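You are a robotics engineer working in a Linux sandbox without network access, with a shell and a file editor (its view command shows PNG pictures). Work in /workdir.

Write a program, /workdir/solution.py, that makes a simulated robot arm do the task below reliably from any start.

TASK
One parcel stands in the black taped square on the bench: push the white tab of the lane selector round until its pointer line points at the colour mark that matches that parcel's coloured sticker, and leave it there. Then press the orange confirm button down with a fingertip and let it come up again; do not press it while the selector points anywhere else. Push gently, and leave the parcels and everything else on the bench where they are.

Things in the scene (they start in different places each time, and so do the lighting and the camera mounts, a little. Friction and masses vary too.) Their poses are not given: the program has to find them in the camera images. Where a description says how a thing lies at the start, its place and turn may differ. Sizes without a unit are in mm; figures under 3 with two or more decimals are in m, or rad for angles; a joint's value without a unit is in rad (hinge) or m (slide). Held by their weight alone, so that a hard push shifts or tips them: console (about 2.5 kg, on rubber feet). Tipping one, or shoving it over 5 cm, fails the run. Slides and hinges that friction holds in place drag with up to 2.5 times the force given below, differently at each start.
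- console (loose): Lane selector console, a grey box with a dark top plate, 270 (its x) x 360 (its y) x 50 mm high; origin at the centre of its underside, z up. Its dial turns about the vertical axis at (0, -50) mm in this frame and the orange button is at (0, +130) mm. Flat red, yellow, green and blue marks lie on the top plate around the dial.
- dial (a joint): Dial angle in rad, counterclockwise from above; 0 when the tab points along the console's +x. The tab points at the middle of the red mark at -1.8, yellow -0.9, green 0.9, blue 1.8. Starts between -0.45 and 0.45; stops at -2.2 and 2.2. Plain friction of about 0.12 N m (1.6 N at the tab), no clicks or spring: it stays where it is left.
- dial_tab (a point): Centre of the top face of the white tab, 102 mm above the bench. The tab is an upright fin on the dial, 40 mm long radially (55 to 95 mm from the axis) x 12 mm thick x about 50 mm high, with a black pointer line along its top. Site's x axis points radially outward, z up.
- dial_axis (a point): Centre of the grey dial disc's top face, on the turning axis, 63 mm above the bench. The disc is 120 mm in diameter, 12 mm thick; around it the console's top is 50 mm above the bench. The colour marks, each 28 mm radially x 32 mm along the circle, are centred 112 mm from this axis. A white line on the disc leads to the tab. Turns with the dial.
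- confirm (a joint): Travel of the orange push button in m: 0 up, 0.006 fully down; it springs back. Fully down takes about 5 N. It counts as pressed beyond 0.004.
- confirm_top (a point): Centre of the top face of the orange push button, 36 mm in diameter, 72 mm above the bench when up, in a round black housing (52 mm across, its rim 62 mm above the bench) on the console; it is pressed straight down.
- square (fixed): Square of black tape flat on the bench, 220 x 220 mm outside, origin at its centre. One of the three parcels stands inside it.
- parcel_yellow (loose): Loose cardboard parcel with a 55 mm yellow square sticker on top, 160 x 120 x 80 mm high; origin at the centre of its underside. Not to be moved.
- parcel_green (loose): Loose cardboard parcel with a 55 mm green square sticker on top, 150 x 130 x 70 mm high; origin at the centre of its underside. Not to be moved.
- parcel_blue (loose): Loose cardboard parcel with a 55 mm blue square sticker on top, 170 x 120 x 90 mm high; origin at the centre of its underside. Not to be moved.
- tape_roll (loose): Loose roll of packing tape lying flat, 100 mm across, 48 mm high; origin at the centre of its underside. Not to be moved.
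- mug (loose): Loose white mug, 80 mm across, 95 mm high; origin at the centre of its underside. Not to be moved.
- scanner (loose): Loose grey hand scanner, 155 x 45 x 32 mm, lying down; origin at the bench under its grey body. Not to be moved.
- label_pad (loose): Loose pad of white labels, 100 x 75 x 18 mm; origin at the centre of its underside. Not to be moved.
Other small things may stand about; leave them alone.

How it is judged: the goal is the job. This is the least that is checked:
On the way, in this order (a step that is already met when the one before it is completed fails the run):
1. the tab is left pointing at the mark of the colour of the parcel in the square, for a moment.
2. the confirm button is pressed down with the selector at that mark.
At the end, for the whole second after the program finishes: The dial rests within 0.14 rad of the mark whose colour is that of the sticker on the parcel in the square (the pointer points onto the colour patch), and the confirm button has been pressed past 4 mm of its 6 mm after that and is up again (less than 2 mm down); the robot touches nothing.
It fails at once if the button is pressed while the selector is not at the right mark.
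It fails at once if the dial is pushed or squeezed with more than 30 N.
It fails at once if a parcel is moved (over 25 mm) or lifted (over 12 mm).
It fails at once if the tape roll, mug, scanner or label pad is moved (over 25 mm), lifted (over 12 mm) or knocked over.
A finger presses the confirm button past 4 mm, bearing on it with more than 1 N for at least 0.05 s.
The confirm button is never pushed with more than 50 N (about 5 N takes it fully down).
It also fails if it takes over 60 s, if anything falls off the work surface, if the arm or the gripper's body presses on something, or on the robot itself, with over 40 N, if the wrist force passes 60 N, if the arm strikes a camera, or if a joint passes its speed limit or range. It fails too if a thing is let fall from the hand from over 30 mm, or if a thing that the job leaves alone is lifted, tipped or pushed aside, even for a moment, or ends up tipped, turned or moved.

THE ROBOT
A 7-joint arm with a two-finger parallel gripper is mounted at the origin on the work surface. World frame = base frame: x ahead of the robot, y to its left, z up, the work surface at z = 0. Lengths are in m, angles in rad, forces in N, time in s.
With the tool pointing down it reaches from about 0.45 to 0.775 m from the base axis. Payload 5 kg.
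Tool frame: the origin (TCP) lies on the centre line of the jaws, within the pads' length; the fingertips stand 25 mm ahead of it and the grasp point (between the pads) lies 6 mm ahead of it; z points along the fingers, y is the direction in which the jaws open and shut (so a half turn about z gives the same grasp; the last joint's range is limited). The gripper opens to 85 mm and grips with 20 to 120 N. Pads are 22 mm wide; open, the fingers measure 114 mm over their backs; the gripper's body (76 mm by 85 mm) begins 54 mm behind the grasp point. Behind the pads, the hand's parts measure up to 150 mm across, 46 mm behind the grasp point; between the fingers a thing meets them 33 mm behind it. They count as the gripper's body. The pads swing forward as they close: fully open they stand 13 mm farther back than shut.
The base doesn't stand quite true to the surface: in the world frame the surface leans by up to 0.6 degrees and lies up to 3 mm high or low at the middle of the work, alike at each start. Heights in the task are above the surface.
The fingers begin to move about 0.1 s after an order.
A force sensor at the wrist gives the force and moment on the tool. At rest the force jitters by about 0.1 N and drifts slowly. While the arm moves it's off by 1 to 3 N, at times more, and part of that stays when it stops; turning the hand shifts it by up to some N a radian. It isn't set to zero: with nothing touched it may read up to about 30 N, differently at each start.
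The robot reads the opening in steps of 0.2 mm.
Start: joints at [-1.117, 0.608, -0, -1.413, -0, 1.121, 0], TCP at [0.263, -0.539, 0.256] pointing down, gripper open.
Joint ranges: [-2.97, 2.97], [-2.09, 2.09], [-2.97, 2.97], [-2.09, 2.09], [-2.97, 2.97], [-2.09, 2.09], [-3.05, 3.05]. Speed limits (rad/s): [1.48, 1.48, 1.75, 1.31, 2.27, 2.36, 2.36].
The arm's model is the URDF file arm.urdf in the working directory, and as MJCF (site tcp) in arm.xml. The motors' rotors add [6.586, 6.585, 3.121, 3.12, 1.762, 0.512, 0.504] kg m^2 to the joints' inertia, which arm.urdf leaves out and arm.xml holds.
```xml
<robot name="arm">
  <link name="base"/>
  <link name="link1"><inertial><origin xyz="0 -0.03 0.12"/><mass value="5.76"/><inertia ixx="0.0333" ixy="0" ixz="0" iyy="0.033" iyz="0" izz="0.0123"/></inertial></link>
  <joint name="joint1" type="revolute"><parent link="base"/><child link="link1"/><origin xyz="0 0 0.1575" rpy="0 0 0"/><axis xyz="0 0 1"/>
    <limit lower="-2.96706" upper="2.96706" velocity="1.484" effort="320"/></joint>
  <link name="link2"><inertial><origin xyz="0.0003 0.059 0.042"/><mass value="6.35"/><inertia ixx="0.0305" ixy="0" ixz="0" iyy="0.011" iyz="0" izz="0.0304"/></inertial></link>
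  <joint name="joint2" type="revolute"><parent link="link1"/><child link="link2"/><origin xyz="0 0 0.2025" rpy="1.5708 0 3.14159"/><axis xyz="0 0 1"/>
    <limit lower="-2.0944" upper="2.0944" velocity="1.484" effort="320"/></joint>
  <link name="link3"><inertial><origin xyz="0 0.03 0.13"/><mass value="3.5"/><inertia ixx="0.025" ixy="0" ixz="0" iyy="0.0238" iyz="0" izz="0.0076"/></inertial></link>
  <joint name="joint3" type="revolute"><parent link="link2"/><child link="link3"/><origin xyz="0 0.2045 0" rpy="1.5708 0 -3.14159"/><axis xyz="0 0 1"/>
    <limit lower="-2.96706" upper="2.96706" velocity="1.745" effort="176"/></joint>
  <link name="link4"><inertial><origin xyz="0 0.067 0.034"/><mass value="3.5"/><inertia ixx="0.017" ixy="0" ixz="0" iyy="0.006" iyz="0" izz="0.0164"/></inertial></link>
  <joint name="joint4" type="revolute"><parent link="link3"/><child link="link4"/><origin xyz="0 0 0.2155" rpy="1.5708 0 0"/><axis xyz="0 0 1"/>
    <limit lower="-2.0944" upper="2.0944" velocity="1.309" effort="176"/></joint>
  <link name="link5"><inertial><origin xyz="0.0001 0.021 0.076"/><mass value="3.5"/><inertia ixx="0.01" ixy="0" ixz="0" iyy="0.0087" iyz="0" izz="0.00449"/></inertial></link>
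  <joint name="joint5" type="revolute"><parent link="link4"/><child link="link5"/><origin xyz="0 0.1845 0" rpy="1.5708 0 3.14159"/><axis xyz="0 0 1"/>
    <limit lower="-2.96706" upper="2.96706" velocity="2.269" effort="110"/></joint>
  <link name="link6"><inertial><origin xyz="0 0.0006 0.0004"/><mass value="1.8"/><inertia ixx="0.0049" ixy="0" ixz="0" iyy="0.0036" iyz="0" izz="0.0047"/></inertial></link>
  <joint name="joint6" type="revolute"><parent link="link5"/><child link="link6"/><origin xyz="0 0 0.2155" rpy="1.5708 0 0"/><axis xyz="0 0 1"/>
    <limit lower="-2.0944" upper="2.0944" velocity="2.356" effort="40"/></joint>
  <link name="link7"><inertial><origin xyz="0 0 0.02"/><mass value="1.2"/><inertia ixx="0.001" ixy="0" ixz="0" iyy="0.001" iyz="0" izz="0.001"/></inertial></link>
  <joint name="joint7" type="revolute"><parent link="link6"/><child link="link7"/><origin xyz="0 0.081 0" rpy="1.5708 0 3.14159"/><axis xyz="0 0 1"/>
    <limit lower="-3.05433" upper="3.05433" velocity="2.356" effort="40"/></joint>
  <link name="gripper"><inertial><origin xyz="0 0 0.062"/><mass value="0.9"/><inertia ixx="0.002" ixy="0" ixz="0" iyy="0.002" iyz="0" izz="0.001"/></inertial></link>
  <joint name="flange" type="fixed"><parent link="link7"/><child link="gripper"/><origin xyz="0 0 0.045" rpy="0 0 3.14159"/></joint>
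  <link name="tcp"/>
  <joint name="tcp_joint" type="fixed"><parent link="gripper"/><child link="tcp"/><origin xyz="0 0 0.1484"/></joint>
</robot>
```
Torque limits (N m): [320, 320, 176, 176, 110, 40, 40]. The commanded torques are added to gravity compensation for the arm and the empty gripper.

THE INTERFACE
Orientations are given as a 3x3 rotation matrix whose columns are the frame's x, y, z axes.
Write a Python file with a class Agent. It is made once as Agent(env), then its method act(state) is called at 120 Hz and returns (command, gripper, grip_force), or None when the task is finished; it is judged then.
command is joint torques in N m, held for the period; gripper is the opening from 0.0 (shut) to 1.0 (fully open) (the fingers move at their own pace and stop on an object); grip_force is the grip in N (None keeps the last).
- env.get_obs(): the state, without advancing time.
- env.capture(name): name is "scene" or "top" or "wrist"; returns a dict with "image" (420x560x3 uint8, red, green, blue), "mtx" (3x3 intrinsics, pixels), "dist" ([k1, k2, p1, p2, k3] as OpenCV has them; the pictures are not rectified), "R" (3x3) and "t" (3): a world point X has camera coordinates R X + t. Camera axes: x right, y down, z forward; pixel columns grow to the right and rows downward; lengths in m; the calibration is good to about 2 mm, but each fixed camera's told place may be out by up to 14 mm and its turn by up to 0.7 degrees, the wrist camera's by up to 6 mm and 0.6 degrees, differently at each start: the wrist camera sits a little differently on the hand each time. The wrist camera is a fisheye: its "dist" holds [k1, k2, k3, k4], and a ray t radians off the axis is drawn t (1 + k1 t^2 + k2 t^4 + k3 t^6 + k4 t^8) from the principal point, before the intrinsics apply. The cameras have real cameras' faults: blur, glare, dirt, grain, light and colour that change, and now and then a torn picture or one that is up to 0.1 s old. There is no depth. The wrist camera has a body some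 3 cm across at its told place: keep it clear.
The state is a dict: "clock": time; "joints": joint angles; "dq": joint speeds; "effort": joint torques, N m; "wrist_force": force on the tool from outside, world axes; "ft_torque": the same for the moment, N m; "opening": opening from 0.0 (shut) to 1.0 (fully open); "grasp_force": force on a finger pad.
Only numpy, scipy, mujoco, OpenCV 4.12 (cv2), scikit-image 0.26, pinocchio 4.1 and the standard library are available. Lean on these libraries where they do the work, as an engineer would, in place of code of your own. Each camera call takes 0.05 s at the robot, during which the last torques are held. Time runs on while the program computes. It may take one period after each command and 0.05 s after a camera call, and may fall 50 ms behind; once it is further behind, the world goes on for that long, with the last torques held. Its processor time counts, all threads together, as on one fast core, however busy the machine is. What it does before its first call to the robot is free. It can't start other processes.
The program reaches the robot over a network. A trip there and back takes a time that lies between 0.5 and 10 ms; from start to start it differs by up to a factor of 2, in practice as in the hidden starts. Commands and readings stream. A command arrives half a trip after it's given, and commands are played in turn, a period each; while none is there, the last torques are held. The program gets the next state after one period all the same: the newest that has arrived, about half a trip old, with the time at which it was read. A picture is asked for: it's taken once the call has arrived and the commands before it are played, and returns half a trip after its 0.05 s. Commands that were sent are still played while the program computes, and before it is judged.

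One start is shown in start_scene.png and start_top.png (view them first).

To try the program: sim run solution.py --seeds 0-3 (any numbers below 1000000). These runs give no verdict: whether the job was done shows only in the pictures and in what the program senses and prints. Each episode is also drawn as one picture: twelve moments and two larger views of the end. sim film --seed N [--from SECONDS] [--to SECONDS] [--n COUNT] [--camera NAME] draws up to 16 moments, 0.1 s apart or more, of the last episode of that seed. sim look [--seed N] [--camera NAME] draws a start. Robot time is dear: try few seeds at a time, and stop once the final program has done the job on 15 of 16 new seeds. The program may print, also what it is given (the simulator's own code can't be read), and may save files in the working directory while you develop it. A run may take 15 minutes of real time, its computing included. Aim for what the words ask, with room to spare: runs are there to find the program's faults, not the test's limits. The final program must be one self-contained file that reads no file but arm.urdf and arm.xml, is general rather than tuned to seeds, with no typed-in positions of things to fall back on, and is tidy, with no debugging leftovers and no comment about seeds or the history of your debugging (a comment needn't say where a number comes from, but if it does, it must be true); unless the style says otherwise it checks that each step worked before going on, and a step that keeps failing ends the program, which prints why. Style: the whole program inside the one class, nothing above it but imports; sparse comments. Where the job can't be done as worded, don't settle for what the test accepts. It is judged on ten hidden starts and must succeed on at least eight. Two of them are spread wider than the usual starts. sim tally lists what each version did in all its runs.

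View /workdir/start_scene.png

View /workdir/start_top.png

```bash
cd /workdir; ls -la; cat arm.xml; sim --help; nproc
```

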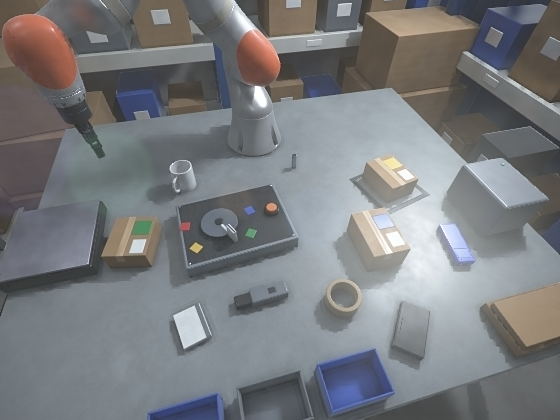

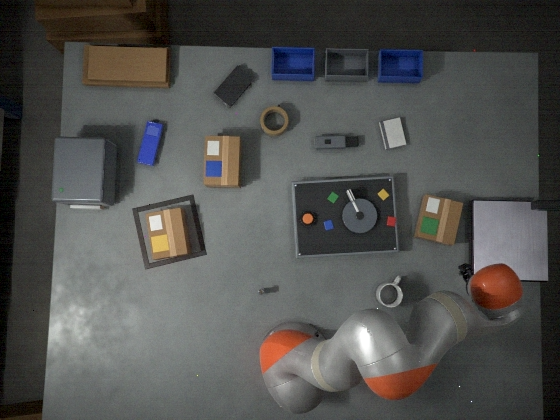

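```text
total 640
drwxr-xr-x  3 agent agent   4096 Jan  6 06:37 .
drwxr-xr-x 23 root  root    4096 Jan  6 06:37 ..
-rw-r--r--  1 agent agent   3293 Jan  1  1970 arm.urdf
-rw-r--r--  1 agent agent   2247 Jan  1  1970 arm.xml
drwxr-xr-x  2 agent agent   4096 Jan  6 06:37 pics
-rw-r--r--  1 agent agent 265303 Jan  1  1970 start_scene.png
-rw-r--r--  1 agent agent 364804 Jan  1  1970 start_top.png
<mujoco model="arm">
  <compiler angle="radian" eulerseq="XYZ"/>
  <worldbody>
    <body name="link1" pos="0 0 0.1575" euler="0 0 0">
      <joint name="joint1" axis="0 0 1" range="-2.96706 2.96706" armature="6.59"/>
      <inertial pos="0 -0.03 0.12" mass="5.76" fullinertia="0.0333 0.033 0.0123 0 0 0"/>
      <body name="link2" pos="0 0 0.2025" euler="1.5708 0 3.14159">
        <joint name="joint2" axis="0 0 1" range="-2.0944 2.0944" armature="6.58"/>
        <inertial pos="0.0003 0.059 0.042" mass="6.35" fullinertia="0.0305 0.011 0.0304 0 0 0"/>
        <body name="link3" pos="0 0.2045 0" euler="1.5708 0 -3.14159">
          <joint name="joint3" axis="0 0 1" range="-2.96706 2.96706" armature="3.12"/>
          <inertial pos="0 0.03 0.13" mass="3.5" fullinertia="0.025 0.0238 0.0076 0 0 0"/>
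          <body name="link4" pos="0 0 0.2155" euler="1.5708 0 0">
            <joint name="joint4" axis="0 0 1" range="-2.0944 2.0944" armature="3.12"/>
            <inertial pos="0 0.067 0.034" mass="3.5" fullinertia="0.017 0.006 0.0164 0 0 0"/>
            <body name="link5" pos="0 0.1845 0" euler="1.5708 0 3.14159">
              <joint name="joint5" axis="0 0 1" range="-2.96706 2.96706" armature="1.76"/>
              <inertial pos="0.0001 0.021 0.076" mass="3.5" fullinertia="0.01 0.0087 0.00449 0 0 0"/>
              <body name="link6" pos="0 0 0.2155" euler="1.5708 0 0">
                <joint name="joint6" axis="0 0 1" range="-2.0944 2.0944" armature="0.512"/>
                <inertial pos="0 0.0006 0.0004" mass="1.8" fullinertia="0.0049 0.0036 0.0047 0 0 0"/>
                <body name="link7" pos="0 0.081 0" euler="1.5708 0 3.14159">
                  <joint name="joint7" axis="0 0 1" range="-3.05433 3.05433" armature="0.504"/>
                  <inertial pos="0 0 0.02" mass="1.2" fullinertia="0.001 0.001 0.001 0 0 0"/>
                  <body name="gripper" pos="0 0 0.045" euler="0 0 3.14159">
                    <inertial pos="0 0 0.062" mass="0.9" diaginertia="0.002 0.002 0.001"/>
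                    <site name="tcp" pos="0 0 0.1484"/>
                  </body>
                </body>
              </body>
            </body>
          </body>
        </body>
      </body>
    </body>
  </worldbody>
</mujoco>usage: sim [-h] {run,look,film,tally} ...

positional arguments:
  {run,look,film,tally}

options:
  -h, --help            show this help message and exit
4
```

```bash
cd /workdir; sim run --help; sim look --help; sim film --help; sim tally; for s in 1 2 3 4 5 6; do sim look --seed $s --camera top; done; sim look --seed 1 --camera wrist; ls pics
```

```text
usage: sim run [-h] [--seeds SEEDS] [--film] program

positional arguments:
  program

options:
  -h, --help     show this help message and exit
  --seeds SEEDS
  --film
usage: sim look [-h] [--seed SEED] [--camera CAMERA]

options:
  -h, --help       show this help message and exit
  --seed SEED
  --camera CAMERA
usage: sim film [-h] [--seed SEED] [--from START] [--to STOP] [--n N]
                [--camera CAMERA]

options:
  -h, --help       show this help message and exit
  --seed SEED
  --from START
  --to STOP
  --n N
  --camera CAMERA
no runs yet
picture: /workdir/pics/look_1.png
picture: /workdir/pics/look_2.png
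picture: /workdir/pics/look_3.png
picture: /workdir/pics/look_4.png
picture: /workdir/pics/look_5.png
picture: /workdir/pics/look_6.png
picture: /workdir/pics/look_7.png
look_1.png
look_2.png
look_3.png
look_4.png
look_5.png
look_6.png
look_7.png
```

```bash
cd /workdir; python -c "
import cv2,numpy as np
I=[cv2.imread(f'pics/look_{i}.png') for i in range(1,8)]
print([i.shape for i in I])
cv2.imwrite('m.png',np.vstack([np.hstack(I[:3]),np.hstack(I[3:6])]))"
```

View /workdir/m.png

View /workdir/pics/look_7.png

```text
[(420, 560, 3), (420, 560, 3), (420, 560, 3), (420, 560, 3), (420, 560, 3), (420, 560, 3), (420, 560, 3)]
```

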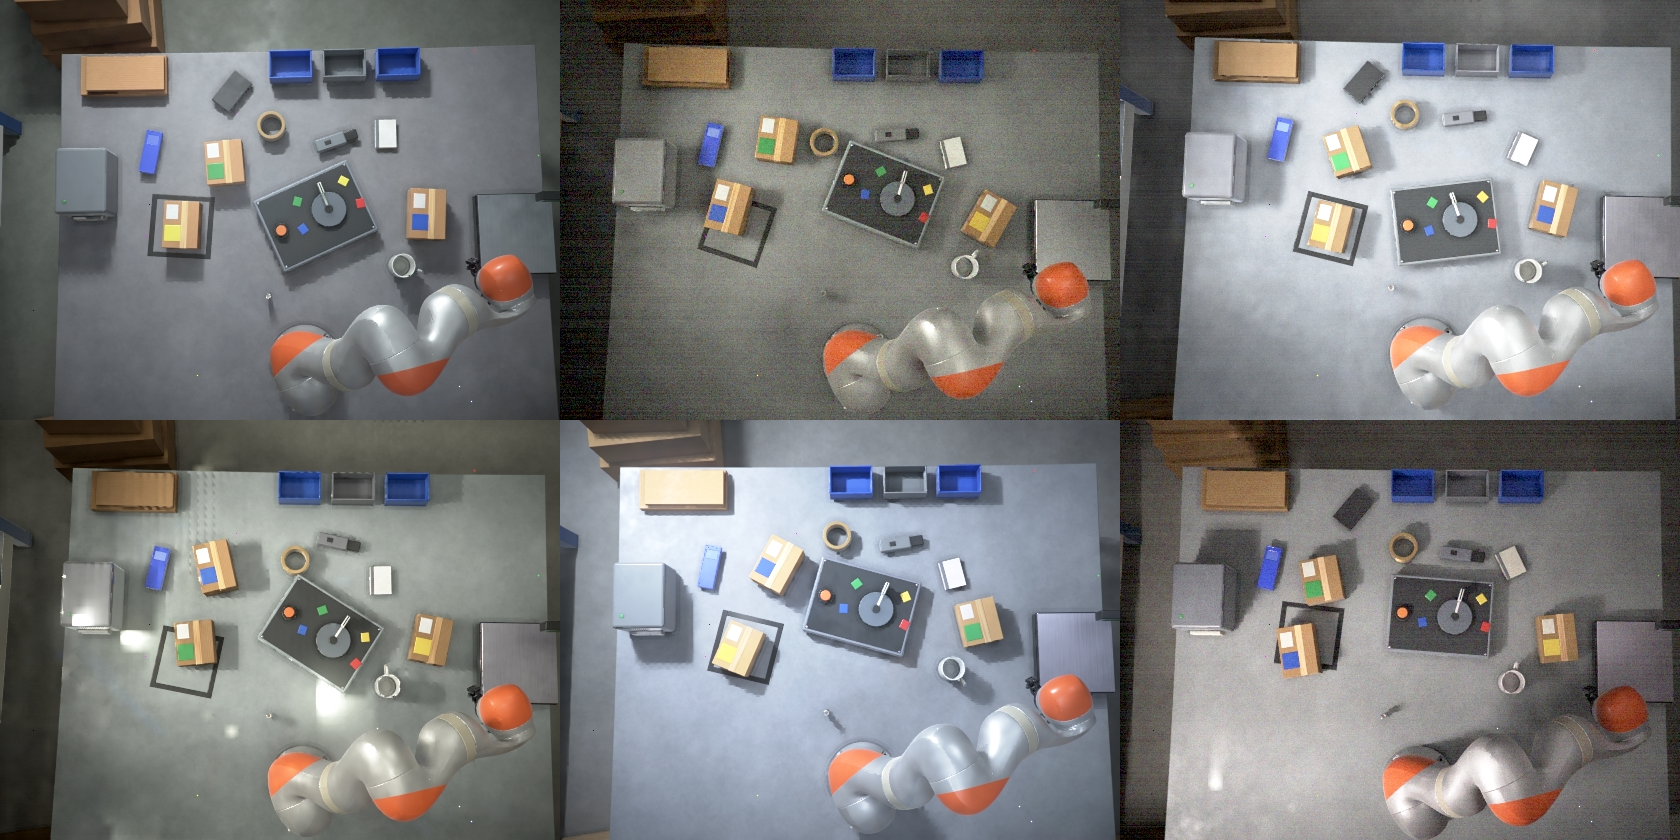

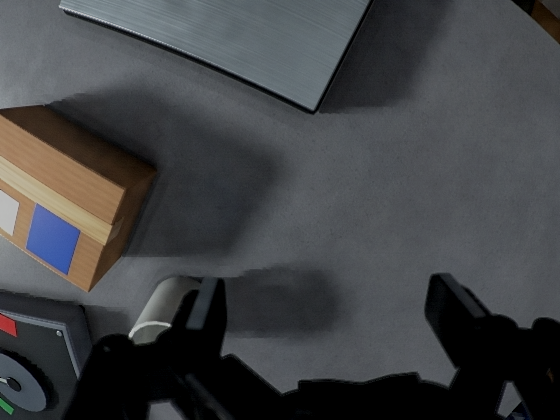

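```bash
cd /workdir; mkdir -p data; cat > collect.py <<'E'
import numpy as np, mujoco, pickle, time, os
from scipy.spatial.transform import Rotation
class Agent:
    DT=1/120
    def __init__(s, env):
        s.env=env
        s.m=mujoco.MjModel.from_xml_path('arm.xml'); s.d=mujoco.MjData(s.m)
        s.gen=s.job(); s.qd=None; s.grip=1.0; s.I=np.zeros(7); s.log=[]; s.shots=[]
        s.vd=np.zeros(7); s.ad=np.zeros(7)
    def fk(s,q):
        s.d.qpos[:]=q; mujoco.mj_kinematics(s.m,s.d); mujoco.mj_comPos(s.m,s.d)
        return s.d.site_xpos[0].copy(), s.d.site_xmat[0].reshape(3,3).copy()
    def ik(s,p,yaw):
        r=np.hypot(p[0],p[1]); dz=p[2]+0.2744-0.36; L=np.hypot(r,dz)
        e=np.arccos((L*L-.42**2-.4**2)/(2*.42*.4))
        q2=np.arctan2(r,dz)-np.arctan2(.4*np.sin(e),.42+.4*np.cos(e))
        q1=np.arctan2(p[1],p[0])
        return np.array([q1,q2,0,-e,0,np.pi-q2-e,q1-yaw])
    def act(s,st):
        s.st=st; q=np.array(st['joints']); dq=np.array(st['dq'])
        if s.qd is None: s.qd=q.copy()
        try: next(s.gen)
        except StopIteration: return None
        s.fk(q); mujoco.mj_crb(s.m,s.d); M=np.zeros((7,7)); mujoco.mj_fullM(s.m,M,s.d.qM) if hasattr(s.d,'qM') else mujoco.mj_fullM(s.m,s.d,M)
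        e=s.qd-q; w=16
        s.I=np.clip(s.I+M@(w**3*0.2*e)*s.DT,-15,15)
        tau=M@(s.ad+w*w*e+1.7*w*(s.vd-dq))+s.I
        s.log.append(np.r_[st['clock'],q,s.qd,dq,tau,st['wrist_force'],st['opening']])
        return tau,s.grip,20
    def move(s,p,yaw,T):
        a=s.pose.copy(); b=np.r_[p,yaw]; t0=s.st['clock']
        def f(t):
            u=np.clip(t/T,0,1); x=a+(b-a)*u**3*(10-15*u+6*u*u); return s.ik(x[:3],x[3])
        n=int(T/s.DT)+3
        for i in range(n):
            t=i*s.DT;h=s.DT
            q0,q1,q2=f(t-h),f(t),f(t+h); s.qd=q1; s.vd=(q2-q0)/2/h; s.ad=(q2-2*q1+q0)/h/h
            yield
        s.pose=b
    def wait(s,T):
        for i in range(int(T/s.DT)): yield
    def shot(s,name,n):
        L=[]
        for i in range(n):
            c=s.env.capture(name); c['q']=np.array(s.st['joints']); c['clock']=s.st['clock']; L.append(c)
            yield from s.wait(.05)
        s.shots.append((name,L))
    def job(s):
        p,R=s.fk(s.qd); print(p,R); s.pose=np.r_[p,s.qd[0]-s.qd[6]]; print(s.ik(p,s.pose[3])-s.qd)
        yield from s.shot('top',5); yield from s.shot('scene',3); yield from s.shot('wrist',1)
        c=s.shots[-1][1][0]; print(c['mtx'],c['dist']); print('cam',R.T@(-c['R'].T@c['t']-p),R.T@c['R'].T)
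        for p,y,T,g in [((.53,-.1,.27),0,2,1),((.55,-.1,.22),1.5,1.8,.4),((.55,-.1,.22),-1.5,3,0),((.5,.35,.27),.5,2.5,1)]:
            s.grip=g
            yield from s.move(p,y,T); yield from s.wait(.4); yield from s.shot('wrist',3)
        pickle.dump((s.shots,np.array(s.log)),open(f'data/c{len(os.listdir("data"))}.pkl','wb'))
E
python -c "import mujoco;print(mujoco.__version__, mujoco.mj_fullM.__doc__)"; sim run collect.py --seeds 2
```

```text
3.10.0 mj_fullM(m: mujoco._structs.MjModel, d: mujoco._structs.MjData, dst: typing.Annotated[numpy.typing.NDArray[numpy.float64], "[m, n]", "flags.writeable", "flags.c_contiguous"]) -> None

Convert sparse inertia matrix into full (i.e. dense) matrix.

seed 2: stopped at 0.06 s: the program stopped with an error, or used up its computing time (0.06 s)
  peaks (forces smoothed over 0.04 s; joint_speed as a share of its limit): {'wrist_N': 0.02, 'joint_speed': 0.0}
  printed:
    Traceback (most recent call last):
      File "/workdir/collect.py", line 24, in act
        s.fk(q); mujoco.mj_crb(s.m,s.d); M=np.zeros((7,7)); mujoco.mj_fullM(s.m,M,s.d.qM) if hasattr(s.d,'qM') else mujoco.mj_fullM(s.m,s.d,M)
                                                            ~~~~~~~~~~~~~~~^^^^^^^^^^^^^^
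    TypeError: mj_fullM(): incompatible function arguments. The following argument types are supported:
        1. (m: mujoco._structs.MjModel, d: mujoco._structs.MjData, dst: typing.Annotated[numpy.typing.NDArray[numpy.float64], "[m, n]", "flags.writeable", "flags.c_contiguous"]) -> None
    
    Invoked with: <mujoco._structs.MjModel object at 0x7ff4200a9ef0>, array([[0., 0., 0., 0., 0., 0., 0.],
           [0., 0., 0., 0., 0., 0., 0.],
           [0., 0., 0., 0., 0., 0., 0.],
           [0., 0., 0., 0., 0., 0., 0.],
           [0., 0., 0., 0., 0., 0., 0.],
           [0., 0., 0., 0., 0., 0., 0.],
           [0., 0., 0., 0., 0., 0., 0.]]), array([0., 0., 0., 0., 0., 0., 0., 0., 0., 0., 0., 0., 0., 0., 0., 0., 0.,
           0., 0., 0., 0., 0., 0., 0., 0., 0., 0., 0.])
    [ 0.26294215 -0.5390302   0.25584145] [[ 4.38416519e-01 -8.98771821e-01 -4.12580315e-04]
     [-8.98771375e-01 -4.38416713e-01  8.94898375e-04]
     [-9.85191547e-04 -2.15228534e-05 -9.99999514e-01]]
    [ 2.31855275e-05 -5.85628615e-04 -2.31170184e-05 -9.80628232e-04
     -7.14146031e-06 -1.37753787e-03  2.31855275e-05]
1 run
```

```bash
cd /workdir; sed -i "s/mujoco.mj_crb(s.m,s.d); M=np.zeros((7,7)); .*/mujoco.mj_makeM(s.m,s.d); M=np.zeros((7,7)); mujoco.mj_fullM(s.m,s.d,M)/" collect.py
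python -c "
import mujoco,numpy as np
m=mujoco.MjModel.from_xml_path('arm.xml');d=mujoco.MjData(m);d.qpos[:]=[-1.117, 0.608, -0, -1.413, -0, 1.121, 0]
mujoco.mj_kinematics(m,d);mujoco.mj_comPos(m,d);mujoco.mj_makeM(m,d);M=np.zeros((7,7));mujoco.mj_fullM(m,d,M);print(M.round(2))" && sim run collect.py --seeds 2
```

```text
[[ 9.330e+00  1.000e-02  1.560e+00  1.000e-02  1.500e-01  0.000e+00
  -0.000e+00]
 [ 1.000e-02  1.018e+01  5.000e-02 -1.130e+00  2.000e-02  0.000e+00
   0.000e+00]
 [ 1.560e+00  5.000e-02  4.170e+00 -0.000e+00  1.300e-01  0.000e+00
  -0.000e+00]
 [ 1.000e-02 -1.130e+00 -0.000e+00  4.180e+00 -2.000e-02 -1.000e-01
   0.000e+00]
 [ 1.500e-01  2.000e-02  1.300e-01 -2.000e-02  1.810e+00 -0.000e+00
   0.000e+00]
 [ 0.000e+00  0.000e+00  0.000e+00 -1.000e-01 -0.000e+00  5.600e-01
  -0.000e+00]
 [-0.000e+00  0.000e+00 -0.000e+00  0.000e+00  0.000e+00 -0.000e+00
   5.100e-01]]
seed 2: ran (14.76 s, 0.12 s of it while the program computed)
  peaks (forces smoothed over 0.04 s; joint_speed as a share of its limit): {'wrist_N': 1.73, 'joint_speed': 0.79}
  printed:
    [ 0.26294215 -0.5390302   0.25584145] [[ 4.38416519e-01 -8.98771821e-01 -4.12580315e-04]
     [-8.98771375e-01 -4.38416713e-01  8.94898375e-04]
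     [-9.85191547e-04 -2.15228534e-05 -9.99999514e-01]]
    [ 2.31855275e-05 -5.85628615e-04 -2.31170184e-05 -9.80628232e-04
     -7.14146031e-06 -1.37753787e-03  2.31855275e-05]
    [[366.8875   0.     279.5   ]
     [  0.     366.625  209.5   ]
     [  0.       0.       1.    ]] [-0.012  0.     0.     0.   ]
    cam [ 0.07400123 -0.0244834  -0.11740101] [[ 5.38014539e-04 -9.56586627e-01 -2.91447656e-01]
     [ 9.99999848e-01  4.80084536e-04  2.70278416e-04]
     [-1.18625205e-04 -2.91447757e-01  9.56586740e-01]]
seed 2 drawn, picture: /workdir/pics/film_2_2.png
1 run
```

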